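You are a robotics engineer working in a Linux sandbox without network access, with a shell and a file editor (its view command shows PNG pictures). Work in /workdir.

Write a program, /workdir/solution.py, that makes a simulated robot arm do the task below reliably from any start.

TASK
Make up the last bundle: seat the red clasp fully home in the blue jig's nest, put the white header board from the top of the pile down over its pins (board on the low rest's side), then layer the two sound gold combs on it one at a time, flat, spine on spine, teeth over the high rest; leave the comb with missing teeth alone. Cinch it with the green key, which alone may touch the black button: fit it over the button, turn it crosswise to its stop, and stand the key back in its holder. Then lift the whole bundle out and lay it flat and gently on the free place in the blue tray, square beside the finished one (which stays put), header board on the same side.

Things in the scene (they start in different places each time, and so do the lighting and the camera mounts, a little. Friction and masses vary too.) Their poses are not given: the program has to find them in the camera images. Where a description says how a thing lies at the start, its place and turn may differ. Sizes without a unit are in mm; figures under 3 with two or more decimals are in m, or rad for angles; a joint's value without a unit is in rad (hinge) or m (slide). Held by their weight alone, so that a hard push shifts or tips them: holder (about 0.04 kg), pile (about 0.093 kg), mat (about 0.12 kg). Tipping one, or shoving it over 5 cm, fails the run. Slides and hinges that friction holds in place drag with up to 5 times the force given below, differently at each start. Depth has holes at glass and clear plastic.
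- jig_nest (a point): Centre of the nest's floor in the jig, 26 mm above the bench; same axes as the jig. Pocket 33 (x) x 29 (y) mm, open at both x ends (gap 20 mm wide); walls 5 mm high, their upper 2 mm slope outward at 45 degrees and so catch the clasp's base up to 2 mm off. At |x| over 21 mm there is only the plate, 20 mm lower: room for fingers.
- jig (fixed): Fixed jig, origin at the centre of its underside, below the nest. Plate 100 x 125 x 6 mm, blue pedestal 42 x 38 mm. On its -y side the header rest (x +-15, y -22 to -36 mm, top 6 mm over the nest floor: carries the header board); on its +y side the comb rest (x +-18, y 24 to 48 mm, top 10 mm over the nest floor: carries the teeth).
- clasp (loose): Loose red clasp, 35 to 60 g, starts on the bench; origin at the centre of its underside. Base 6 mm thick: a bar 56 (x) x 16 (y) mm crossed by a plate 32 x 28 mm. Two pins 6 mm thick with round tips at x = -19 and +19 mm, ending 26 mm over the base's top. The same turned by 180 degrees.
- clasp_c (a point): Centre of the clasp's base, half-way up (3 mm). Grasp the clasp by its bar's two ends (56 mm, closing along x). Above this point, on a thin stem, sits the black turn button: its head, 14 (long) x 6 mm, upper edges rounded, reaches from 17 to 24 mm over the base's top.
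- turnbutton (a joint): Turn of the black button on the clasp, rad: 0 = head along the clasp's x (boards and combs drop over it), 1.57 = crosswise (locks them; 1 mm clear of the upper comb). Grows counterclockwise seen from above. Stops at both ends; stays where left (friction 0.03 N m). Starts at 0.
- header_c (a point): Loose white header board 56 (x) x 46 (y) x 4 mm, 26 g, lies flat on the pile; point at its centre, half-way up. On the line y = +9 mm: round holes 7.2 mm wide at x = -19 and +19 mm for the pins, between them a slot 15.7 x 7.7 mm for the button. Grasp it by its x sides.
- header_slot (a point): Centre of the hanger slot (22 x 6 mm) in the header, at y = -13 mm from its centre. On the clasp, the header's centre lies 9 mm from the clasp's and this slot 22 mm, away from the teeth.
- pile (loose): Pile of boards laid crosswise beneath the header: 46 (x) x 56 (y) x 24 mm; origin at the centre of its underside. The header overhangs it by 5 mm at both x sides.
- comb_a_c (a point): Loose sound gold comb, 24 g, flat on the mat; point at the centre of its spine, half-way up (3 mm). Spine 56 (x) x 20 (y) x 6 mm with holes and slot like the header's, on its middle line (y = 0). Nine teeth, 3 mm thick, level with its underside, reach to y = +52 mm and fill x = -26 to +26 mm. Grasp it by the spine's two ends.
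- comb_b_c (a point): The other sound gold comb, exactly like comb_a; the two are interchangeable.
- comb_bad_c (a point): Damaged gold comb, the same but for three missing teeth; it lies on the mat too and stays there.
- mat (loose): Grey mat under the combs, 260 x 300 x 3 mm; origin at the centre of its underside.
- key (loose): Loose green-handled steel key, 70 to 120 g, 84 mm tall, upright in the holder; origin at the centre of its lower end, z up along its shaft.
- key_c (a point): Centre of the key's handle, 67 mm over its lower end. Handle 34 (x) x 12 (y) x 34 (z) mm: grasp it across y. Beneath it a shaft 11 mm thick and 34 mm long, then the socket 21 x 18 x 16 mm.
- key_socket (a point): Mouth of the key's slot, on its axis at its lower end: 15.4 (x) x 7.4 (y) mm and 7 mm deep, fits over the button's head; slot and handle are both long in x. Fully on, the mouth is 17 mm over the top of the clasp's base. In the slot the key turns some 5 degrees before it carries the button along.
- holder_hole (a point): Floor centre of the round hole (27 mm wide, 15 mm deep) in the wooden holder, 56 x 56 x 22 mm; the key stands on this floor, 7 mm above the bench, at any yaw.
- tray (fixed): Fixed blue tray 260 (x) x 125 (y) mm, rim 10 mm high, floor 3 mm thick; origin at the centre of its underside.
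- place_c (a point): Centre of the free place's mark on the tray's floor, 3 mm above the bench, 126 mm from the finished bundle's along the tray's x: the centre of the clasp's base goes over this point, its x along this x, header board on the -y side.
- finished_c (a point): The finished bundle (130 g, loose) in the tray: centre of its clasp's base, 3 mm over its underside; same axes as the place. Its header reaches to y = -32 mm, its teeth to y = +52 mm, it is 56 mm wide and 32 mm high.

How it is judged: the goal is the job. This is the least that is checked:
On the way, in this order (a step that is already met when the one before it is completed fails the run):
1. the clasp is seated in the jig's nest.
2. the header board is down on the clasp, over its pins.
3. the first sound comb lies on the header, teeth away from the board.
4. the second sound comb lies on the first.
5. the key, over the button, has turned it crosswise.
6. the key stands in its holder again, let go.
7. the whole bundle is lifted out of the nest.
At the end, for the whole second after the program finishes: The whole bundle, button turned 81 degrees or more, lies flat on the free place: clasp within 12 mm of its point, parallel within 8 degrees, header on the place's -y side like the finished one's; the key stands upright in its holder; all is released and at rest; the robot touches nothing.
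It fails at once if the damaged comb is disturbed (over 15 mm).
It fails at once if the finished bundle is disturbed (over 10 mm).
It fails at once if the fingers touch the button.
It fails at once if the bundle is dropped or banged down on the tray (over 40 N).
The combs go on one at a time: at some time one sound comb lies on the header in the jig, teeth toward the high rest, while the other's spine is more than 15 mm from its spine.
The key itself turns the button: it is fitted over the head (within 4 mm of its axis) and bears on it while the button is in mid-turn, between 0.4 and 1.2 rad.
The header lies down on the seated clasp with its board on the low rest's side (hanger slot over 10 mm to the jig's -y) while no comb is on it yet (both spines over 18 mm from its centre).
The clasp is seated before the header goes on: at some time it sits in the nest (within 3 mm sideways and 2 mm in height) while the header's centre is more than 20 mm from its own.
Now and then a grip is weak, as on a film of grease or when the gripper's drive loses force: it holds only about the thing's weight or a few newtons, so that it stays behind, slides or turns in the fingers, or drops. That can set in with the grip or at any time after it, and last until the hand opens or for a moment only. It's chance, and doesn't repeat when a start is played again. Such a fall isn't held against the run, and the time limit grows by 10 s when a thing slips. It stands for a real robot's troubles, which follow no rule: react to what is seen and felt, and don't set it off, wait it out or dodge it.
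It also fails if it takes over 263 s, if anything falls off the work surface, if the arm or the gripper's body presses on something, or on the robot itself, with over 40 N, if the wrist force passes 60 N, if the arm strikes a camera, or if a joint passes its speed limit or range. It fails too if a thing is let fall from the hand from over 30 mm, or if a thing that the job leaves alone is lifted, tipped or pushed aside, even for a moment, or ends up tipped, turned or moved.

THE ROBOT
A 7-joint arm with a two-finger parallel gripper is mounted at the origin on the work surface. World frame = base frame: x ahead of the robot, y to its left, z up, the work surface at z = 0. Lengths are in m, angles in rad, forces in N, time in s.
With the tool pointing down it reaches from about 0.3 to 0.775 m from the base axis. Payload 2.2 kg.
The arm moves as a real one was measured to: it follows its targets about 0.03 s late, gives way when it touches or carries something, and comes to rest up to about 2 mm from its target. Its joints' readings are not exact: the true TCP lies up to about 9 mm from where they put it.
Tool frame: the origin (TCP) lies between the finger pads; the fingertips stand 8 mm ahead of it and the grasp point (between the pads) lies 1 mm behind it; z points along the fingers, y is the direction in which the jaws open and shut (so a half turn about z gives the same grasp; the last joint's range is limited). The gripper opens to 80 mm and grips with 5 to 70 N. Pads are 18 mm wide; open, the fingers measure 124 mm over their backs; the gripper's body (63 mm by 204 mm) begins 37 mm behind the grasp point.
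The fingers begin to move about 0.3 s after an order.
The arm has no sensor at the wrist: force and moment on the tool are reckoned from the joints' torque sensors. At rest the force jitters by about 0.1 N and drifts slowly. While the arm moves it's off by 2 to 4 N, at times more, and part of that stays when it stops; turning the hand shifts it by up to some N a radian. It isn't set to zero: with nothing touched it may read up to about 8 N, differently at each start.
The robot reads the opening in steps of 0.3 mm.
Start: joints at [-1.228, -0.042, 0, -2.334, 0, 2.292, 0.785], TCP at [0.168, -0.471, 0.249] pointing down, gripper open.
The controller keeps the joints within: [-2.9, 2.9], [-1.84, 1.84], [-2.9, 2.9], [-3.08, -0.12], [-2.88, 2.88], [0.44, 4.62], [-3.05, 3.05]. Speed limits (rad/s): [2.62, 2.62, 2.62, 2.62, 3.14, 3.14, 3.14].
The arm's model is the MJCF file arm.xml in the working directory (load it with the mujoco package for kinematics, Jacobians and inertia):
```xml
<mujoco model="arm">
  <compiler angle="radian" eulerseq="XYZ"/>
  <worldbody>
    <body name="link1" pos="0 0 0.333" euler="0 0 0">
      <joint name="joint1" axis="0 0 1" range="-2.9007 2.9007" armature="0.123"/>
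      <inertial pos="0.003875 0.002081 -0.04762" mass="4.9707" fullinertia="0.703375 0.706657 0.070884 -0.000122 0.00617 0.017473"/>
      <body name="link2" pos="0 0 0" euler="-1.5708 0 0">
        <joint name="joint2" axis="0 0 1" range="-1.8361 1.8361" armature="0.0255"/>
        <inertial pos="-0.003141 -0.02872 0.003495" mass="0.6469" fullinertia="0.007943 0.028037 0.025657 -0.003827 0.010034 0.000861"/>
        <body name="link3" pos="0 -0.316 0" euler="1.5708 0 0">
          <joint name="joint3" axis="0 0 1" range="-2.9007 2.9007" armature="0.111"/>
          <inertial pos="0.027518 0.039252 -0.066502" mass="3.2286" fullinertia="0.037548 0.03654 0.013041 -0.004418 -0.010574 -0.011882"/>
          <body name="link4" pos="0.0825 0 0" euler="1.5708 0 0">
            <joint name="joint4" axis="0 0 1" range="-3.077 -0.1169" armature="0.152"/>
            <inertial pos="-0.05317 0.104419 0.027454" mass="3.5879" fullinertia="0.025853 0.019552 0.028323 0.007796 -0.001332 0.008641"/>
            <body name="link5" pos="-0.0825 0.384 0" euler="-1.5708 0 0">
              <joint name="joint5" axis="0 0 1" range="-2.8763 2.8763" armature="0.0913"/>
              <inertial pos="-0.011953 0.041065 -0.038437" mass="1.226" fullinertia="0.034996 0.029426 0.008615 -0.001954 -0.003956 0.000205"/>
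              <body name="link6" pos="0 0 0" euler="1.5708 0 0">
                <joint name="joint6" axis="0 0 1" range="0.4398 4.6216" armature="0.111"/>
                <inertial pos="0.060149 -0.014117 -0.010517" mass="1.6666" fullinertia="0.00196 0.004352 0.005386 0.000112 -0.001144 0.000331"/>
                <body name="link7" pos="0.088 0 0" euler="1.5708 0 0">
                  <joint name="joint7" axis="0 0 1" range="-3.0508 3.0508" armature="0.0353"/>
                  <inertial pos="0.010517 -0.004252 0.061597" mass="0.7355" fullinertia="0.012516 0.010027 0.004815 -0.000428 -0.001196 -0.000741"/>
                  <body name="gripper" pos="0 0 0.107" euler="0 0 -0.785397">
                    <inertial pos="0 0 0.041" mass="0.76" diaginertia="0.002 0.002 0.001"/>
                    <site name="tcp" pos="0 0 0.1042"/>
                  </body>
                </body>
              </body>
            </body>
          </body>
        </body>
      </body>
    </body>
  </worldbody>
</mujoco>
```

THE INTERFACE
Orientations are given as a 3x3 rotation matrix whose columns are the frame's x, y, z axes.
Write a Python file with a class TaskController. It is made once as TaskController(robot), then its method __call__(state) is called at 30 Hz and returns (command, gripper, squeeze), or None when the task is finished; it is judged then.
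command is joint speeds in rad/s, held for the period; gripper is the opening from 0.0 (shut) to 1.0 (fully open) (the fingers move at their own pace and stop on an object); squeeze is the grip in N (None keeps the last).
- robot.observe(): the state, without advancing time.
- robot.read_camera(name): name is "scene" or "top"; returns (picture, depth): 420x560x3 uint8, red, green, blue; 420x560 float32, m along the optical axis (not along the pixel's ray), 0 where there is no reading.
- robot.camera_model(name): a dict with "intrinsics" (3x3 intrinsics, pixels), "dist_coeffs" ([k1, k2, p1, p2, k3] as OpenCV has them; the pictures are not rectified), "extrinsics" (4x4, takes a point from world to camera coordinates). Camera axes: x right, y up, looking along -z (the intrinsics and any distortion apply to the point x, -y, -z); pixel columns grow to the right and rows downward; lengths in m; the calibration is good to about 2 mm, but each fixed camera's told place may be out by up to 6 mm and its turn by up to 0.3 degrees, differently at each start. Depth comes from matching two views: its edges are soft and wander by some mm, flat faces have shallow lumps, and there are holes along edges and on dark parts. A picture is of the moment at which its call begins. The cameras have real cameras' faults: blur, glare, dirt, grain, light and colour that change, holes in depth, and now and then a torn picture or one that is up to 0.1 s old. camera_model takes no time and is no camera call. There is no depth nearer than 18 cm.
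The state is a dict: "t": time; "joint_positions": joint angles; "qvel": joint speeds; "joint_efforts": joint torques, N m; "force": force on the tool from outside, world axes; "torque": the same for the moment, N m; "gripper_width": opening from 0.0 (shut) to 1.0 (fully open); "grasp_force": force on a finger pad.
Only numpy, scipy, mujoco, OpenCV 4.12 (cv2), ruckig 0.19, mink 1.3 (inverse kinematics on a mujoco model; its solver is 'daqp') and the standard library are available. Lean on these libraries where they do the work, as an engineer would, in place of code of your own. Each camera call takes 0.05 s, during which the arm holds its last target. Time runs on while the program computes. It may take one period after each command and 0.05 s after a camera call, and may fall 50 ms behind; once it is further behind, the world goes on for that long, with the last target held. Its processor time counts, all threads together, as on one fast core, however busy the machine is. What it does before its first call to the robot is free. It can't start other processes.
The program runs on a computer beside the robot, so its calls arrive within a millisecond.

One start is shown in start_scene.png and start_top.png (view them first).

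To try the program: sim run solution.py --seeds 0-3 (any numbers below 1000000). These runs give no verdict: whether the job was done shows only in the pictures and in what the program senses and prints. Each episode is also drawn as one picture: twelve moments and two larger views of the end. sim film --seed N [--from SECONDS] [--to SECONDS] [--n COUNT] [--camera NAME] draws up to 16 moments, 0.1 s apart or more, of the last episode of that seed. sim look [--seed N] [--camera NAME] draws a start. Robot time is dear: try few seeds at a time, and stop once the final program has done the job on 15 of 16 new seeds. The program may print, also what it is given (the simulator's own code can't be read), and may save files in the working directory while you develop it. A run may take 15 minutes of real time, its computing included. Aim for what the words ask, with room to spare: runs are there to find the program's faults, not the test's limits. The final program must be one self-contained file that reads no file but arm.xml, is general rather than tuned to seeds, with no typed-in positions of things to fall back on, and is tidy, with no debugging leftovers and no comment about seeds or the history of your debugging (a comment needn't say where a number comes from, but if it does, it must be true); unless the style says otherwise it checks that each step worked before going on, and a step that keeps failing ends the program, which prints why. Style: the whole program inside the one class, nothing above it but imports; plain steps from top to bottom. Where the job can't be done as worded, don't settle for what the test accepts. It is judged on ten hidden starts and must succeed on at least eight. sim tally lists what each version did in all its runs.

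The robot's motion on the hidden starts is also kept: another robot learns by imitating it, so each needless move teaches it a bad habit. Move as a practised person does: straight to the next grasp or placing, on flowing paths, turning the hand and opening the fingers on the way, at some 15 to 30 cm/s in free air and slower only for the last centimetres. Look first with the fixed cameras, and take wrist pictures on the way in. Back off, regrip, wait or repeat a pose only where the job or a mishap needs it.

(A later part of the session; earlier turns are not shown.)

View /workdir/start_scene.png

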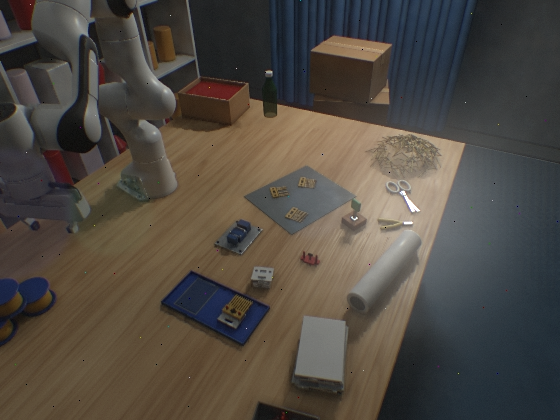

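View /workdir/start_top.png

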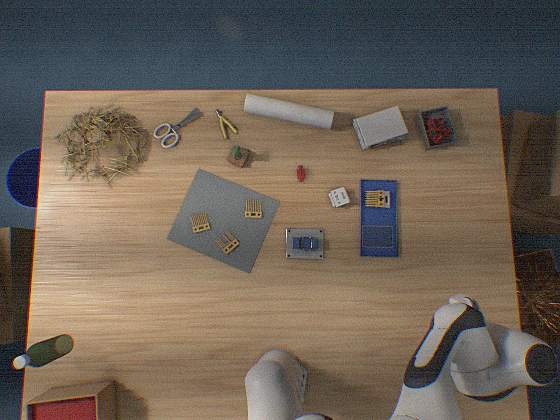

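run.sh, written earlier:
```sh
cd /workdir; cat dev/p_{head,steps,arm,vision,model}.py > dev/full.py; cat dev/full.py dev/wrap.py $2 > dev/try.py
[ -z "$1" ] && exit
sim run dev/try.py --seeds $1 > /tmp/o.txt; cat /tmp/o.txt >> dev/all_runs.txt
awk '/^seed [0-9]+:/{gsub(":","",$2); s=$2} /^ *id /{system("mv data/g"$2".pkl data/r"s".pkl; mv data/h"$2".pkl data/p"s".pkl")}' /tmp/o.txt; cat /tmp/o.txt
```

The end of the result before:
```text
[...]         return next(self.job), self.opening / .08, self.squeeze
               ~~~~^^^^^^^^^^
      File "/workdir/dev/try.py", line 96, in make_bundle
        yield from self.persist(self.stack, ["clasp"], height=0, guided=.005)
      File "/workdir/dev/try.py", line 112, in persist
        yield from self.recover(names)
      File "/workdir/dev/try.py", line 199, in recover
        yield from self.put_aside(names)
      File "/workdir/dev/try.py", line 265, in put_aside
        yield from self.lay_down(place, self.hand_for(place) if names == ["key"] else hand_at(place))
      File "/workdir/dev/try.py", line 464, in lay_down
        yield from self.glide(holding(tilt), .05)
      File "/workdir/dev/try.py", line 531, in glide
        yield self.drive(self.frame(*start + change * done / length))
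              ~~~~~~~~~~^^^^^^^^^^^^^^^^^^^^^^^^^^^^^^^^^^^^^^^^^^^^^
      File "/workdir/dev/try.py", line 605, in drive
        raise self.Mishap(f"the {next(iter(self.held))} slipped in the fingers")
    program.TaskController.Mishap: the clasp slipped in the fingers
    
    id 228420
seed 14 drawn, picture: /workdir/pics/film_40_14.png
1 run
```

```bash
cd /workdir && ls; wc -l dev/p_*.py; cat dev/run.sh dev/ed.py; cat dev/p_head.py dev/p_steps.py
```

```bash
cd /workdir && cat dev/p_arm.py
```

```text
arm.xml
data
dev
pics
start_scene.png
start_top.png
  225 dev/p_arm.py
   25 dev/p_head.py
   16 dev/p_init0.py
  140 dev/p_model.py
  443 dev/p_steps.py
  583 dev/p_vision.py
 1432 total
cd /workdir; cat dev/p_{head,steps,arm,vision,model}.py > dev/full.py; cat dev/full.py dev/wrap.py $2 > dev/try.py
[ -z "$1" ] && exit
sim run dev/try.py --seeds $1 | sed "s/(forces smoothed.*limit)//" > /tmp/o.txt; cat /tmp/o.txt >> dev/all_runs.txt
awk '/^seed [0-9]+:/{gsub(":","",$2); s=$2} /^ *id /{system("mv data/g"$2".pkl data/r"s".pkl; mv data/h"$2".pkl data/p"s".pkl")}' /tmp/o.txt; cat /tmp/o.txt
class F:
    def __init__(s,n): s.n='dev/%s.py'%n; s.s=open(s.n).read()
    def r(s,a,b):
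        assert a in s.s,a
        s.s=s.s.replace(a,b); open(s.n,'w').write(s.s); return s
    def cut(s,a,b,new):
        i=s.s.index(a); j=s.s.index(b,i) if b else len(s.s)
        s.s=s.s[:i]+new+s.s[j:]; open(s.n,'w').write(s.s); return s
M,S,A,V,W=[F(n) for n in ('p_model','p_steps','p_arm','p_vision','wrap')]
import cv2
import mujoco
import numpy as np
from ruckig import InputParameter, Ruckig, Trajectory
from scipy.spatial.transform import Rotation


class TaskController:
    """Makes up a comb bundle in the jig, locks it with the key and lays it in the tray.

    Things are found by matching a small MuJoCo model of them to the pictures. The same model
    shows the fingers and what they hold to the scene camera, and tells how much room a move has.
    Every sight of the fingers and every touch refines an estimate of the arm's own error.

    Poses are 4x4 matrices. A thing's origin is on its underside, on the button's or key's axis.
    The hand's frame is at the TCP, z up the fingers, x along the closing direction.
    """

    class Mishap(Exception):
        """A step went wrong and is worth another try."""

    class Failed(Exception):
        """The job cannot be completed."""

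    DT = 1 / 30
    SPEED, CREEP = .3, .02  # m/s in free air, and where contact is expected
    SQUEEZE = 50.
    JOINT_SPEEDS = np.array([2.62] * 4 + [3.14] * 3)
    JOINT_STIFFNESS = np.array([115, 155, 70, 100, 140, 55, 38])  # these three are fitted to the arm's response
    TOOL_STIFFNESS = np.array([1200] * 3 + [85] * 3)
    JOINT_FRICTION = np.array([.49, .7, .4, .44, .7, .38, .27])
    TOOL_TO_HAND = np.array([[0, 1, 0], [1, 0, 0], [0, 0, -1]])
    COMBS = ["comb1", "comb2", "comb3"]

    CELL = .003  # grid of the chart on which things are searched for
    MIX = np.array([[.3, .59, .11], [1.3, -1.3, 0], [-.5, -.5, 1]]).T  # RGB to brightness and two hues
    COLOURS = {"wood": (180, 145, 105), "mat": (120, 118, 118), "red": (160, 50, 50), "black": (40, 35, 35),
               "white": (200, 200, 195), "hole": (100, 90, 80), "gold": (200, 165, 90), "teeth": (165, 142, 100),
               "steel": (160, 160, 160), "blue": (65, 90, 150), "wall": (70, 70, 80), "slope": (140, 140, 150),
               "green": (70, 150, 85), "brown": (130, 85, 55)}
    # Per kind of thing: radius of its template, height it rests at, ground around it, symmetry in degrees.
    LOOKS = {"jig": (.085, 0, "wood", 360), "clasp": (.04, 0, "wood", 180), "header": (.052, .024, "wood", 180),
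             "comb": (.062, .003, "mat", 360), "key": (.045, .007, "wood", 180),
             "finished": (.06, .003, "blue", 360)}
    # Per kind of thing that can fall: its telling colour, that colour's middle (mm), tilts and rolls it can rest at.
    FALLS = {"clasp": ("red", (0, 0, 7), [(0, 0), (115, 0)]),
             "header": ("white", (0, -9, 4), [(0, 0)]), "comb": ("gold", (0, 16, 4), [(0, 0)]),
             "key": ("green", (0, 0, 67), [(0, 0), (92, 0), (0, 84)]), "bundle": ("gold", (0, 18, 20), [(0, 0)])}
    # Per kind of thing, its holds: span, y and z of the line the pads close on, how far the fingertips reach
    # below that line (all mm), and whether they close along y. All but the first are makeshifts after a fall.
    HOLDS = {"clasp": [(56, 0, 3, 2, False), (28, 0, 3, 2, True)],
             "header": [(56, 0, 2, 3, False), (56, -20, 2, 3, False), (46, -9, 2, 3, True)],
             "comb": [(56, 0, 3, 2, False), (52, 22, 2, 2, False), (52, 42, 2, 2, False), (62, 21, 2, 2, True)],
             "key": [(12, 0, 72, 8, True), (34, 0, 67, 5, False)]}

    def __init__(self, robot):
        self.robot = robot
        self.arm = mujoco.MjModel.from_xml_path("arm.xml")
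        self.arm_data = mujoco.MjData(self.arm)
        self.build_world()
        x, y = np.indices((216, 432)) * self.CELL
        self.grid = np.dstack([x + .2, y - y.mean(), 0 * x])
        self.templates = {name: self.template(name) for name in self.geoms if name.rstrip("123") in self.LOOKS}
        self.cameras, self.pose = {}, {}
        self.held = {}  # poses, in the hand's frame, of what it carries
        self.opening, self.squeeze = .08, self.SQUEEZE
        self.trim, self.lead = np.zeros(7), np.zeros(7)
        # Unknown at first: seven joint offsets, a shift between arm and cameras and its gradient over the
        # bench. The covariance also covers the nest's place (2) and the load's place in the fingers (3).
        self.error = np.zeros(16)
        self.error_covariance = np.diag(np.square([.004] * 7 + [.005, .005, .003] + [.008, .008, .003] * 2
                                                  + [.0006] * 2 + [0] * 3))
        self.fallen = set()
        self.locked = self.airborne = False
        self.job = self.make_bundle()

    def __call__(self, state):
        self.state = state
        try:
            return next(self.job), self.opening / .08, self.squeeze
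        except self.Failed as reason:
            print(f"Stopped at {state['t']:.1f} s: {reason}")
        except StopIteration:
            print(f"The bundle lies in the tray after {state['t']:.1f} s.")
        return None

    # ------------------------------------------------------------------ the job

    def make_bundle(self):
        self.q = np.array(self.state["joint_positions"])
        self.last_q = self.q.copy()
        self.survey()
        self.start = dict(self.pose)
        self.nest = self.pose["jig"] @ self.frame(z=.026)
        first, second = self.sound_combs
        yield from self.persist(self.stack, ["clasp"], height=0, guided=.005)
        yield from self.persist(self.stack, ["header"], height=.006, guided=.026)
        yield from self.persist(self.stack, [first], height=.010, guided=.022)
        yield from self.persist(self.stack, [second], height=.016, guided=.016)
        yield from self.persist(self.cinch, ["key"])
        yield from self.persist(self.lay_in_tray, ["clasp", "header", first, second])

    def persist(self, step, names, **details):
        """Does a step; after a mishap, finds the things again and has another go."""
        for tries_left in range(4, -1, -1):
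            try:
                return (yield from step(names, **details))
            except self.Mishap as mishap:
                if not tries_left:
                    raise self.Failed(f"five tries failed, the last because {mishap}")
                print(f"At {self.state['t']:.1f} s {mishap}; looking again.")
            yield from self.recover(names)

    def stack(self, names, height, guided):
        """Puts a thing in the jig, `height` over the nest's floor. Walls or pins guide its last `guided` m."""
        name = names[0]
        seat = self.nest @ self.frame(z=height)
        seats = [seat, seat @ self.frame(yaw=np.pi)] if name == "clasp" else [seat]
        if not any(self.lies_at(self.pose[name], pose, .003, .15) for pose in seats):
            goal = yield from self.pick(names, seats)
            yield from self.travel(self.hand_for(self.frame(z=guided + .012) @ goal))
            yield from self.look_at_load()
            yield from self.insert(goal, guided)
            yield from self.release(expected=goal)
        self.pose[name] = self.nest @ self.frame(z=height)

    def cinch(self, names):
        """Turns the button crosswise with the key and stands the key back in its holder."""
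        button = self.nest @ self.frame(z=.023)
        if self.pose["key"][2, 2] < .8:
            stands = [self.pose["holder"] @ self.frame(z=.007, yaw=yaw) for yaw in np.arange(8) * np.pi / 4]
            stand = yield from self.pick(names, stands, any_hold=True)
            yield from self.travel(self.hand_for(self.frame(z=.03) @ stand), rise=.07)
            yield from self.look_at_load()
            yield from self.stand_key(stand)
        stand = self.frame(*self.pose["holder"][:2, 3], .007, self.angles(self.pose["key"])[0])
        in_holder = self.lies_at(self.pose["key"], stand, .005, .15)
        if self.locked and in_holder:
            return
        on_button = np.linalg.norm((self.pose["key"] - button)[:3, 3]) < .004
        if self.locked or on_button:
            yield from self.pick(names, [stand])
            if not self.locked:
                yield from self.turn_key()
        else:
            goal = yield from self.pick(names, [button, button @ self.frame(yaw=np.pi)])
            taken_at, taken_as = self.state["joint_positions"], self.held["key"]
            yield from self.travel(self.hand_for(self.frame(z=.02) @ goal))
            yield from self.look_at_load()
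            yield from self.insert(goal, .007)
            yield from self.turn_key()
            if in_holder:  # unless the key has slid, the arm finds the hole best by going back to where it was
                slid = not self.lies_at(self.held["key"], taken_as, .004, .05)
                stand = self.kinematics(taken_at)[0] @ (taken_as if slid else self.held["key"])
        yield from self.stand_key(stand)

    def turn_key(self):
        """Turns until the button's stop holds the wrist back, which its angle shows better than its torque."""
        start, slow = self.target(), .3
        already = (self.angles(np.linalg.inv(self.nest) @ self.load())[0] + .5) % np.pi - .5
        swift = self.profile(1.55 - already, 1.3, 5, slow)
        for angle in swift:
            yield self.drive(self.turned(start, self.nest, angle), settle=False)
        lags = []
        for angle in np.arange(swift[-1], 2.3 - already, slow * self.DT)[1:]:
            yield self.drive(self.turned(start, self.nest, angle), settle=False)
            lags.append(self.angles(np.linalg.inv(self.hand()) @ self.target())[0])
            self.note("turn", already + angle + lags[-1], already + angle)  # DEV
            if len(lags) > 4 and lags[-1] - min(lags[3:]) > .0015:
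                self.locked = True
                self.note("stop", np.degrees(already + angle), self.width())  # DEV
                for back in self.profile(.22, 1.3, 8):
                    yield self.drive(self.turned(start, self.nest, angle - back), settle=False)
                return
        raise self.Mishap("the key met no stop")

    def stand_key(self, stand):
        yield from self.travel(self.hand_for(self.frame(z=.028) @ stand), arrive=.04)
        stand = yield from self.insert(stand, .015, force=5)
        yield from self.release(expected=stand)
        self.pose["key"][2, 3] = stand[2, 3]

    def lay_in_tray(self, names):
        if self.lies_at(self.pose["clasp"], self.free_place, .006, .07):
            return
        yield from self.pick(names, [self.free_place])
        yield from self.travel(self.hand_for(self.frame(z=.014) @ self.free_place), drop=.015, arrive=.035)
        yield from self.press(.02, 4, speed=.035, hurry=(-1, .007))
        yield from self.release()
        yield from self.glide(self.frame(z=.08) @ self.target())
        self.pose.update(self.measure_laid(names))
        if not self.lies_at(self.pose["clasp"], self.free_place, .007, .09):
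            raise self.Mishap("the bundle does not lie square on its place")

    def recover(self, names):
        """Lets go, steps out of both cameras' view and finds the things again."""
        yield from self.brake()
        if self.held and self.gripping() and self.airborne:
            yield from self.put_aside(names)
        lost_at = self.hand()[:3, 3]
        yield from self.release()
        bearing = np.arctan2(lost_at[1], lost_at[0]) + .65
        aside = self.frame(.42 * np.cos(bearing), .42 * np.sin(bearing), .2, bearing - np.pi / 4 - self.q[6] / 2)
        yield from self.travel(aside, rise=.04, guarded=False)
        yield from self.hold(4)
        self.pose.update(self.find_again(names, lost_at))
        self.fallen.add(names[0])

    # ------------------------------------------------------------------ picking and placing

    def pick(self, names, goals, any_hold=False):
        """Grasps the first of the named things, which carries the others. Returns the goal that suits best."""
        name = names[0]
        holds = self.HOLDS[name.rstrip("123")]
        choice = self.choose_grasp(names, goals, holds if any_hold else holds[:1])
        if not choice:
            yield from self.set_to_rights(names, holds if len(names) == 1 else holds[:1])
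            raise self.Mishap(f"the {name} had to be laid afresh")
        yield from self.grasp(names, *choice[:-1])
        return choice[-1]

    def set_to_rights(self, names, holds):
        """Takes a thing that has fallen over or against something any way it comes, and lays it on free ground."""
        name = names[0]
        pose, free = self.pose[name], self.free_ground(names)
        tilt, yaws = self.angles(pose)[1], np.arange(8) * np.pi / 4 if names == ["clasp"] else [0]
        # Once it is over its edge, a toppled thing drops onto its base by itself.
        goals = [free @ self.frame(z=.01, yaw=yaw, tilt=tilt - np.clip(tilt, -1.2, 1.2)) for yaw in yaws]
        choice = name != "key" and self.choose_grasp(names, goals, holds)
        if choice:
            place = self.frame(*free[:3, 3], self.angles(choice[-1])[0])
        else:  # it is easiest to raise when it lies crosswise to the arm
            turn = np.arctan2(free[1, 3], free[0, 3]) - np.arctan2(pose[1, 2], pose[0, 2])
            middle = self.frame(*self.outline({name: pose}).mean(0)[:2], self.outline({name: pose})[:, 2].min())
            goals = [self.frame(*(free - middle)[:3, 3]) @ self.turned(pose, middle, turn + quarter)
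                     for quarter in (-np.pi / 2, np.pi / 2)]
            choice = self.choose_grasp(names, goals, holds)
            if not choice:
                raise self.Failed(f"the {name} lies so that the hand cannot take it")
            place = choice[-1]
        yield from self.grasp(names, *choice[:-1])
        yield from self.lay_down(place, self.hand_for(choice[-1]))

    def free_ground(self, names):
        """A pose in which things can be laid down in passing: a place that is known to be empty."""
        if len(names) > 1:
            return self.free_place
        return self.start[names[0] if names[0] in self.COMBS else "clasp"]

    def put_aside(self, names):
        """Lays the load on free ground, turned so that the hand has room there."""
        free = self.free_ground(names)
        yaws = [0] if names[-1] in self.COMBS else np.arange(8) * np.pi / 4

        def hand_at(place):
            hand = self.turned(self.target(), self.load(), self.angles(place)[0] - self.angles(self.load())[0])
            return self.frame(*(place - self.load())[:3, 3]) @ hand

        def effort(place):
            room = self.gap(self.hand_bodies(hand_at(place), .08), self.pose)
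            wrist = self.wrist(hand_at(place))
            return abs(wrist - self.q[6]) + 100 * (abs(wrist) > 2.9) - 1000 * min(room, .01)

        place = min((free @ self.frame(yaw=yaw) for yaw in yaws), key=effort)
        yield from self.lay_down(place, self.hand_for(place) if names == ["key"] else hand_at(place))

    def choose_grasp(self, names, goals, holds):
        """The hand's pose, span, opening and goal that need least turning and leaning and leave room, or None."""
        pose = self.pose[names[0]]
        others = {n: p for n, p in self.pose.items() if n not in names}
        options = [option for hold in holds for option in self.grasp_options(names[0], hold, goals)]
        best, choice = np.inf, None
        for effort, span, grasp, goal in sorted(options, key=lambda option: option[0]):
            hands = [grasp, goal @ np.linalg.inv(pose) @ grasp]
            if effort >= best or not all(map(self.can_reach, hands)):
                continue
            for play, penalty in ((.018, 0), (.007, 25)):
                room = min(min(self.gap(self.hand_bodies(self.frame(z=z) @ hand, span + play), others),
                               self.outline({"hand": hand})[:, 2].min() - .01) for hand in hands for z in (0, .025))
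                cost = effort + penalty + 6000 * max(.006 - room, 0)
                if cost < best and room > -.002:
                    best, choice = cost, (grasp, span, span + play, goal)
                    self.note("grip", names[0], np.degrees([np.arccos(min(h[2, 2], 1)) for h in hands]), room * 1e3)  # DEV
        return choice

    def grasp_options(self, name, hold, goals):
        """The ways of taking a hold either way round and at any lean, each with the effort it costs."""
        pose = self.pose[name]
        span, y, z, reach = np.divide(hold[:4], 1000)
        for yaw, tilt in ((yaw, tilt) for yaw in (0, np.pi) for tilt in np.radians(np.arange(-180, 180, 5))):
            grasp = pose @ self.frame(0, y, z, yaw + hold[4] * np.pi / 2, tilt)
            lean = np.arccos(np.clip(grasp[2, 2], -1, 1))
            tips = max(grasp[2, 3] - reach - .003 * lean * (name == "header"), .0008)
            grasp[2, 3] = tips + self.tip_depth(grasp)
            for goal in goals if lean < .9 and abs(tilt) < 1.6 else []:
                there = goal @ np.linalg.inv(pose) @ grasp
                lean_there = np.arccos(np.clip(there[2, 2], -1, 1))
                wrist = [self.q[6], self.wrist(grasp), self.wrist(there)]
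                if span < .02 and not self.locked:
                    wrist.append(wrist[-1] - 2.2)  # the key's turn
                toward_camera = there[:3, 2] @ (self.eye("scene") - there[:3, 3])  # that would hide the load
                if lean_there < .9 and np.abs(wrist[1:]).max() < 2.9:
                    effort = np.abs(np.diff(wrist)).sum() + 25 * max(lean, lean_there) + toward_camera
                    yield effort, span, grasp, goal

    @staticmethod
    def tip_depth(hand):
        """How far below the TCP the fingertips' lower edges are."""
        return .008 * (hand[2, 2] + abs(hand[2, 1]))

    def grasp(self, names, hand, span, opening):
        """Brings the open fingers down around a thing and closes them."""
        name, pose = names[0], self.pose[names[0]]
        self.origin, self.span = pose, span
        rise, doubt = .03, .005
        if not self.error.any():
            opening, rise, doubt = .08, 0, .01
            yield from self.travel(self.facing_camera(self.frame(z=.055) @ hand), rise)
            yield from self.look_at_fingers()
        ground = self.outline({name: pose})[:, 2].min()
        if ground < .005 or name in self.fallen:
            yield from self.travel(self.frame(z=doubt) @ hand, rise, drop=.025, arrive=self.CREEP, opening=opening)
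            touched = yield from self.press(2 * doubt + .004 if ground < .005 else doubt, 3)
            if touched and name in self.fallen:
                raised = self.frame(z=self.hand()[2, 3] + .001 - hand[2, 3])
                hand, pose = raised @ hand, raised @ pose if ground < .005 else pose
            elif touched:  # the ground beside a thin thing tells the hand's true height
                self.learn(np.eye(3)[2:], [ground + self.tip_depth(hand) - self.hand()[2, 3]], .0003)
            if np.linalg.norm((self.target() - hand)[:3, 3]) > .003:
                yield from self.glide(hand)
        else:
            yield from self.travel(hand, rise, drop=.035, opening=opening, closing=span - .009)
        self.opening = span - .009
        yield from self.glide(hand)
        yield from self.close(name)
        # Closing centres and squares the thing between the fingers.
        inside = np.linalg.inv(hand) @ pose
        inside[1:3, 3] = (np.linalg.inv(self.hand()) @ pose)[1:3, 3]
        inside = inside @ np.linalg.inv(self.pose[name])
        self.held = {n: inside @ self.pose.pop(n) for n in names}
        self.doubt_load([.0003, .002, .002 if name in self.fallen else .0005])
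        self.fallen.discard(name)

    def facing_camera(self, hand):
        """The hand, turned no more than it takes for the scene camera to see both fingertips."""
        x, y, _ = hand[:3, :3].T @ (self.eye("scene") - hand[:3, 3])
        off = np.arctan(-x / y)
        hand = self.turned(hand, hand, off - np.clip(off, -.65, .65))
        while self.gap(self.hand_bodies(hand, .08), self.pose) < .018:
            hand[2, 3] += .005
        return hand

    def close(self, name):
        """Closes the fingers, afresh if the grip comes out weak."""
        for _ in range(3):
            self.opening, self.squeeze, widths = self.span - .009, self.SQUEEZE, []
            while len(widths) < 24 or np.ptp(widths[-8:]) > .0005 and len(widths) < 60:
                yield from self.hold(1, settle=self.state["grasp_force"] < 2)
                widths.append(self.width())
                if self.gripping() and self.state["grasp_force"] > .8 * self.SQUEEZE and np.ptp(widths[-2:]) < .0005:
                    self.note("closed", name, self.width(), self.state["grasp_force"])  # DEV
                    return
            self.note("WEAK", name, self.width(), self.state["grasp_force"])  # DEV
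            if self.width() < self.span - .006:
                break
            yield from self.release()
        raise self.Mishap(f"the fingers got no firm hold of the {name}")

    def gripping(self):
        return -.006 < self.width() - self.span < .001 and self.state["grasp_force"] > .1

    def load(self):
        """The pose of the thing in the hand."""
        return self.hand() @ next(iter(self.held.values()))

    def hand_for(self, pose):
        """Where the hand must be for the thing in it to have this pose."""
        return pose @ np.linalg.inv(next(iter(self.held.values())))

    def look_at_fingers(self):
        yield from self.hold(4)
        self.learn(*self.measure_fingers(), .001)

    def look_at_load(self):
        """Sees where the carried thing really is before it is fitted."""
        name = next(iter(self.held))
        yield from self.hold(4)
        across, offset, slide, tilt = self.measure_load(proof=.02)
        if tilt and name != "key":
            raise self.Mishap(f"the {name} has turned in the fingers")
        if tilt or np.linalg.norm(slide) > .005:
            self.doubt_load([.0003, .006, .006])
        if not self.learn(across, offset, .0003, of_load=True):
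            self.doubt_load([.0003, .02, .02])
            self.learn(across, offset, .0003, of_load=True)

    def insert(self, seat, guided, force=9):
        """Lowers the load to its seat, looking again and feeling around if it is stopped short. Returns the seat."""
        name = next(iter(self.held))
        home = seat[2, 3] + min(.005, .4 * guided)
        offsets = [(0, 0), (0, 0), (0, 1), (0, -1), (1, 0), (-1, 0)]
        if name in ("clasp", "key"):
            offsets += [(-1.3, 1.3), (1.3, -1.3), (1.3, 1.3), (-1.3, -1.3)]
        for attempt, (x, y) in enumerate(offsets):
            aim = self.frame(z=guided + .003) @ seat @ self.frame(.0016 * x, .0016 * y)
            yield from self.glide(self.hand_for(aim), .04, self.CREEP)
            self.airborne = False
            stopped = yield from self.press(guided + .007, force, hurry=(.009, guided - .002),
                                            wiggle_above=self.hand_for(seat)[2, 3] + .002 if name == "clasp" else 1)
            height = self.load()[2, 3]
            self.note("insert", name, x, y, stopped, (self.load() - seat)[:3, 3] * 1e3)  # DEV
            if height < home:
                self.learn_from_seating(seat, stopped)
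                return seat
            yield from self.glide(self.frame(z=aim[2, 3] - height) @ self.target())
            self.airborne = True
            if attempt == 0:
                if np.linalg.norm((seat - self.pose["holder"])[:2, 3]) < .02:
                    self.measure_holder({"scene": self.glance()[0]})
                    seat = self.frame(*(self.pose["holder"] - seat)[:2, 3]) @ seat
                yield from self.look_at_load()
        raise self.Mishap(f"the {name} does not go home")

    def learn_from_seating(self, seat, stopped):
        """A seated load is at its seat, give or take its play. A hand that went too deep may have slid on it."""
        miss = (seat - self.load())[:3, 3]
        if stopped and "header" not in self.held:
            self.learn(np.eye(3)[2:], miss[2:], max(.0004, 1.5 * miss[2] - .001), of_load=True)
        if np.linalg.norm((seat - self.nest)[:2, 3]) < .005:
            miss = (seat - self.load())[:2, 3]
            self.learn(np.eye(3)[:2], miss - np.clip(miss, -.0006, .0006), .0005, of_load=True, from_nest=True)

    def release(self, expected=None):
        """Opens the fingers. While they get going, checks that the load is where it is `expected`."""
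        name, wide = next(iter(self.held), None), min(max(self.width(), self.span) + .016, .08)
        self.opening, self.airborne, placed = wide, False, True
        if expected is not None:
            yield from self.hold(2, settle=False)
            across, offset, _, tilt = self.measure_load(proof=.06)
            offset += across @ (self.load() - expected)[:3, 3]
            self.note("check", name, offset * 1e3, tilt)  # DEV
            placed = not tilt and np.linalg.norm(offset) < .0045
        self.pose.update({n: self.hand() @ inside for n, inside in self.held.items()})
        self.held = {}
        for _ in range(45):
            if self.width() < wide - .008:
                yield from self.hold(1, settle=False)
        if not placed:
            raise self.Mishap(f"the {name} does not look seated")

    def lay_down(self, place, hand):
        """Lays the load at a place with the hand turned as given, letting it pivot in a light grip if it is askew."""
        name, inside = next(iter(self.held.items()))
        tilt = self.angles(np.linalg.inv(place) @ hand @ inside)[1]
        corners = self.corners[name] * [0, 1, 1]
        edge = corners[self.apply(self.frame(tilt=np.clip(tilt, -.5, .5)), corners)[:, 2].argmin()]

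        def holding(angle):
            thing = self.frame(z=.003) @ place @ self.frame(*edge, tilt=angle) @ self.frame(*-edge)
            return self.frame(*(thing @ np.linalg.inv(inside) - hand)[:3, 3]) @ hand

        yield from self.travel(self.frame(z=.03) @ holding(tilt), rise=.03, arrive=.05, guarded=False)
        self.squeeze = 8.
        yield from self.glide(holding(tilt), .05)
        self.pose.update({n: place @ np.linalg.inv(inside) @ pose for n, pose in self.held.items()})
        self.held, self.origin = {}, place
        for angle in self.profile(abs(tilt), 1., 4):
            yield self.drive(holding(tilt - np.sign(tilt) * angle), settle=False)
```

```text

    # ------------------------------------------------------------------ moving

    def travel(self, goal, rise=.015, drop=0., arrive=0., opening=None, closing=None, guarded=True):
        """One flowing move: straight up by `rise`, across as low as there is room, straight down by `drop`.

        The fingers go to `opening` on the way, and are told `closing` just early enough to move on arrival.
        """
        start, end = self.coordinates(self.target()), self.coordinates(goal)
        level = (end - start) * [1, 1, 0, 1, 1, 1]
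        turn = max(abs(level[3]), abs(self.wrist(goal) - self.wrist(self.target())))
        length = max(np.hypot(*level[:2]), .15 * turn, .25 * np.hypot(*level[4:]), 1e-4)
        across = self.profile(length, self.SPEED) / length
        moving = np.searchsorted(across * length, [.002, length - .002])

        def room(where):
            hand = self.frame(*where)
            bodies = {**self.hand_bodies(hand, self.width()), **{n: hand @ p for n, p in self.held.items()}}
            return self.gap(bodies, self.pose)

        while self.held and rise < .045 and room(start + [0, 0, rise, 0, 0, 0]) < .004:
            rise += .005
        lowest = max(start[2] + rise * 1.3, end[2] + drop * 1.3)
        for height in lowest + np.arange(0, .12, .012):
            up, down = self.profile(height - start[2], self.SPEED), self.profile(height - end[2], .2, end=arrive)
            begin = max(np.searchsorted(up, max(rise, .7 * up[-1])) - moving[0], 0)
            sink = begin + moving[1] - np.searchsorted(down, down[-1] - max(drop, .7 * (height - lowest)))
            sink = max(sink, len(up) - 4, begin + len(across) - len(down), 0)
            ticks = np.arange(max(sink + len(down), len(up)))
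            share, raised, sunk = (np.interp(ticks, delay + np.arange(len(part)), part, left=0)
                                   for delay, part in ((begin, across), (0, up), (sink, down)))
            path = start + np.outer(share, level)
            path[:, 2] += raised - sunk
            marks = np.arange(.01, length - .005, .02)
            if all(room(path[np.searchsorted(share, mark / length)]) > min(.012, min(mark, length - mark) / 3)
                   for mark in marks):
                break
        self.note("travel", height - lowest, height, len(path) / 30)  # DEV
        forces = [self.state["force"]]
        for where, done, ticks_left in zip(path, share, ticks[::-1]):
            if closing and ticks_left < 6:
                self.opening = closing
            elif opening and done > .1:
                self.opening = opening
            yield self.drive(self.frame(*where), watch=guarded)
            self.airborne = self.airborne or where[2] > start[2] + .005
            forces.append(self.state["force"])
            if guarded and np.linalg.norm(forces[-1] - np.median(forces[-30:], 0)) > 18:
                yield from self.glide(self.frame(z=.003) @ self.hand())
                raise self.Mishap("the hand met something on its way")
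        for _ in range(60):  # the joints' speed limits may have held it back
            if self.lies_at(self.target(), goal, .001, .01):
                break
            yield self.drive(goal, watch=guarded)

    def glide(self, goal, speed=.2, arrive=0.):
        """A short straight move."""
        start = self.coordinates(self.target())
        change = self.coordinates(goal) - start
        length = max(np.linalg.norm(change[:3]), .13 * np.linalg.norm(change[3:]), 1e-4)
        under_way = change[:3] @ (start[:3] - self.kinematics(self.last_q)[0][:3, 3]) / length / self.DT
        for done in self.profile(length, speed, end=arrive, begin=np.clip(under_way, 0, speed) * (length > .005)):
            yield self.drive(self.frame(*start + change * done / length))

    def press(self, depth, force, speed=CREEP, hurry=(0, 0), wiggle_above=1.):
        """Creeps down until something resists with `force`, then eases off. False if nothing does in `depth`.

        Between the two depths in `hurry` no contact is expected, and the hand goes faster.
        If it is stopped higher than `wiggle_above`, it circles to help the load down a slope.
        """
        start, done, wiggled, aside = self.target(), 0., 0., 0j
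        idle, pushes = [self.state["force"][2]], [0.]
        while True:
            done += speed * self.DT
            yield self.drive(self.frame(aside.real, aside.imag, -done) @ start, settle=done < .003)
            height = self.hand()[2, 3]
            lag = height - (start[2, 3] - done) - speed * self.DT
            pushes.append(self.state["force"][2] - np.median(idle))
            push = min(pushes[-2:])
            if lag < .0005 and pushes[-1] < 4:
                idle.append(self.state["force"][2])
            stopped = lag > .001 and push > force or lag > .009 or push > force + 8
            wanted = .05 if hurry[0] < done < hurry[1] and lag < .002 else self.CREEP
            if height > wiggle_above and (stopped or wiggled) and wiggled < 2.5:
                wiggled += self.DT
                aside = min(.02 * wiggled, .003 + .002 * wiggled) * np.exp(8j * wiggled)
                wanted *= not stopped
            elif stopped and abs(aside) < .002:
                break
            elif done - lag > depth:
                return False
            else:
                aside, wanted = .8 * aside, wanted * (not stopped)
            speed += np.clip(wanted - speed, -.012, .012)
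        sideways = complex(*(self.hand() - start)[:2, 3])
        self.note("press", lag * 1e3, push, np.round(sideways * 1e3, 2), wiggled)  # DEV
        for share in (1 - np.cos(np.linspace(0, np.pi, 4 + int(abs(lag) / .001))[1:])) / 2:
            self.trim *= .5
            at = aside + share * (sideways - aside)
            yield self.drive(self.frame(at.real, at.imag, (lag + .0005) * share - done) @ start, settle=False)
        return True

    def brake(self):
        """Comes to rest smoothly from whatever move was broken off."""
        where = self.coordinates(self.target())
        step = where - self.coordinates(self.kinematics(self.last_q)[0])
        for share in np.linspace(1, 0, 3 + int(np.linalg.norm(step[:3]) / .0015))[1:]:
            where = where + share * step
            yield self.drive(self.frame(*where), watch=False)

    def hold(self, ticks, settle=True):
        target = self.target()
        for _ in range(ticks):
            yield self.drive(target, settle)

    def profile(self, distance, speed, acceleration=1., end=0., begin=0.):
        """The distance covered at each tick of a smooth move from the speed `begin` to the speed `end`."""
        if distance < 1e-6:
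            return np.zeros(1)
        move, course = InputParameter(1), Trajectory(1)
        move.target_position, move.target_velocity = [distance], [end if distance > .002 else 0]
        move.current_position, move.current_velocity = [0], [begin]
        move.max_velocity, move.max_acceleration, move.max_jerk = [speed], [acceleration], [4 * acceleration]
        Ruckig(1).calculate(move, course)
        times = np.linspace(0, course.duration, int(course.duration / self.DT) + 2)[1:]
        return np.array([course.at_time(t)[0][0] for t in times])

    # ------------------------------------------------------------------ the arm

    def drive(self, hand, settle=True, watch=True):
        """Joint speeds that take the hand to a pose in one tick.

        With `settle`, what friction holds the joints back by is trimmed away; without, the arm gives way.
        With `watch`, losing the load is a mishap.
        """
        if watch and self.held and self.opening < self.span and not -.006 < self.width() - self.span < .004:
            raise self.Mishap(f"the {next(iter(self.held))} slipped in the fingers")
        q, jacobian, _ = self.solve(self.q, hand, 2)
        step = q - self.q
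        step /= max(1, np.abs(step / (.78 * self.JOINT_SPEEDS * self.DT)).max())
        if settle:
            behind = self.last_q - self.state["joint_positions"]
            slow = np.linalg.norm(jacobian[:3] @ step) < .08 * self.DT and abs(step[6]) < .5 * self.DT
            self.trim = np.clip(self.trim + .15 * behind, -.008, .008) if slow else .9 * self.trim
        # The arm is a soft spring: lead it by what its inertia and friction will cost, and it does not swing.
        torque = np.zeros(7)
        mujoco.mj_makeM(self.arm, self.arm_data)
        mujoco.mj_mulM(self.arm, self.arm_data, torque, (step - self.q + self.last_q) / self.DT ** 2)
        torque += self.JOINT_FRICTION * np.tanh(step / (.005 * self.DT))
        stiffness = np.diag(self.JOINT_STIFFNESS) + jacobian.T * self.TOOL_STIFFNESS @ jacobian
        lead = self.trim + np.clip(np.linalg.solve(stiffness, torque), -.03, .03)
        speeds = np.clip((step + lead - self.lead) / self.DT, -.85 * self.JOINT_SPEEDS, .85 * self.JOINT_SPEEDS)
        self.last_q, self.q, self.lead = self.q, self.q + step, self.lead + speeds * self.DT - step
        return speeds

    def solve(self, q, hand, rounds):
        """Joint angles near q for a pose of the hand, with the Jacobian and the miss before the last round."""
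        for _ in range(rounds):
            pose, jacobian, _ = self.kinematics(q)
            miss = np.r_[(hand - pose)[:3, 3], Rotation.from_matrix(hand[:3, :3] @ pose[:3, :3].T).as_rotvec()]
            give = jacobian.T * np.array([1, 1, .05, 1, 1, 1, 1])[:, None]  # keeps the elbow up
            change = give @ np.linalg.solve(jacobian @ give + 1e-5 * np.eye(6), miss)
            q = q + change / max(1, np.abs(change).max() / .3)
            q = np.clip(q, self.arm.jnt_range[:, 0] + .05, self.arm.jnt_range[:, 1] - .05)
        return q, jacobian, miss

    def can_reach(self, hand):
        guess = np.array([np.arctan2(hand[1, 3], hand[0, 3]), .4, 0, -2., 0, 2.4, self.wrist(hand)])
        q, _, miss = self.solve(guess, hand, 15)
        return np.abs(miss).max() < 1e-4 and q[3] < -.6 and abs(q[4]) < 1.4

    def kinematics(self, q):
        """The hand's corrected pose, its Jacobian, and how its position depends on the arm's error."""
        self.arm_data.qpos[:] = q
        mujoco.mj_kinematics(self.arm, self.arm_data)
        mujoco.mj_comPos(self.arm, self.arm_data)
        jacobian = np.zeros((6, 7))
        mujoco.mj_jacSite(self.arm, self.arm_data, jacobian[:3], jacobian[3:], 0)
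        position = self.arm_data.site_xpos[0]
        effect = np.c_[jacobian[:3], np.kron([1, position[0] - .5, position[1]], np.eye(3))]
        pose = np.eye(4)
        pose[:3, :3] = self.arm_data.site_xmat[0].reshape(3, 3) @ self.TOOL_TO_HAND
        pose[:3, 3] = position + effect @ self.error
        return pose, jacobian, effect

    def learn(self, directions, offsets, noise, of_load=False, from_nest=False):
        """Kalman update from finding the hand, or its load, off by `offsets` along `directions`.

        Returns False, having learnt nothing, if the offsets are too large to be believed.
        """
        hand, _, effect = self.kinematics(self.state["joint_positions"])
        rows = directions @ np.c_[effect, -np.eye(3)[:, :2] * from_nest, hand[:3, :3] * of_load]
        weight = np.linalg.inv(rows @ self.error_covariance @ rows.T + noise ** 2 * np.eye(len(rows)))
        self.note("learn", np.array(offsets) * 1e3, np.sqrt(offsets @ weight @ offsets), hand[:3, 3] * 1e3, effect @ self.error * 1e3)  # DEV
        if offsets @ weight @ offsets > 4.5 ** 2:
            return False
        gain = self.error_covariance @ rows.T @ weight
        self.error += gain[:-5] @ offsets
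        self.nest = self.frame(*gain[-5:-3] @ offsets) @ self.nest
        self.held = {name: self.frame(*gain[-3:] @ offsets) @ inside for name, inside in self.held.items()}
        self.error_covariance -= gain @ rows @ self.error_covariance
        return True

    def doubt_load(self, spread):
        """Forgets what was learnt of the load's place in the fingers."""
        self.error_covariance[-3:], self.error_covariance[:, -3:] = 0, 0
        self.error_covariance[-3:, -3:] = np.diag(np.square(spread))

    def hand(self):
        return self.kinematics(self.state["joint_positions"])[0]

    def target(self):
        return self.kinematics(self.q)[0]

    def width(self):
        return self.state["gripper_width"] * .08

    def wrist(self, hand):
        """About the angle that the last joint needs for a pose of the hand."""
        return (np.arctan2(hand[1, 3], hand[0, 3]) - self.angles(hand)[0] + .75 * np.pi) % (2 * np.pi) - np.pi

    def coordinates(self, hand):
        """Position, yaw, tilt and roll, the yaw counted so that moves keep the last joint within its range."""
        yaw = np.arctan2(hand[1, 3], hand[0, 3]) - np.pi / 4 - self.wrist(hand)
        return np.r_[hand[:3, 3], yaw, self.angles(hand)[1:]]
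```

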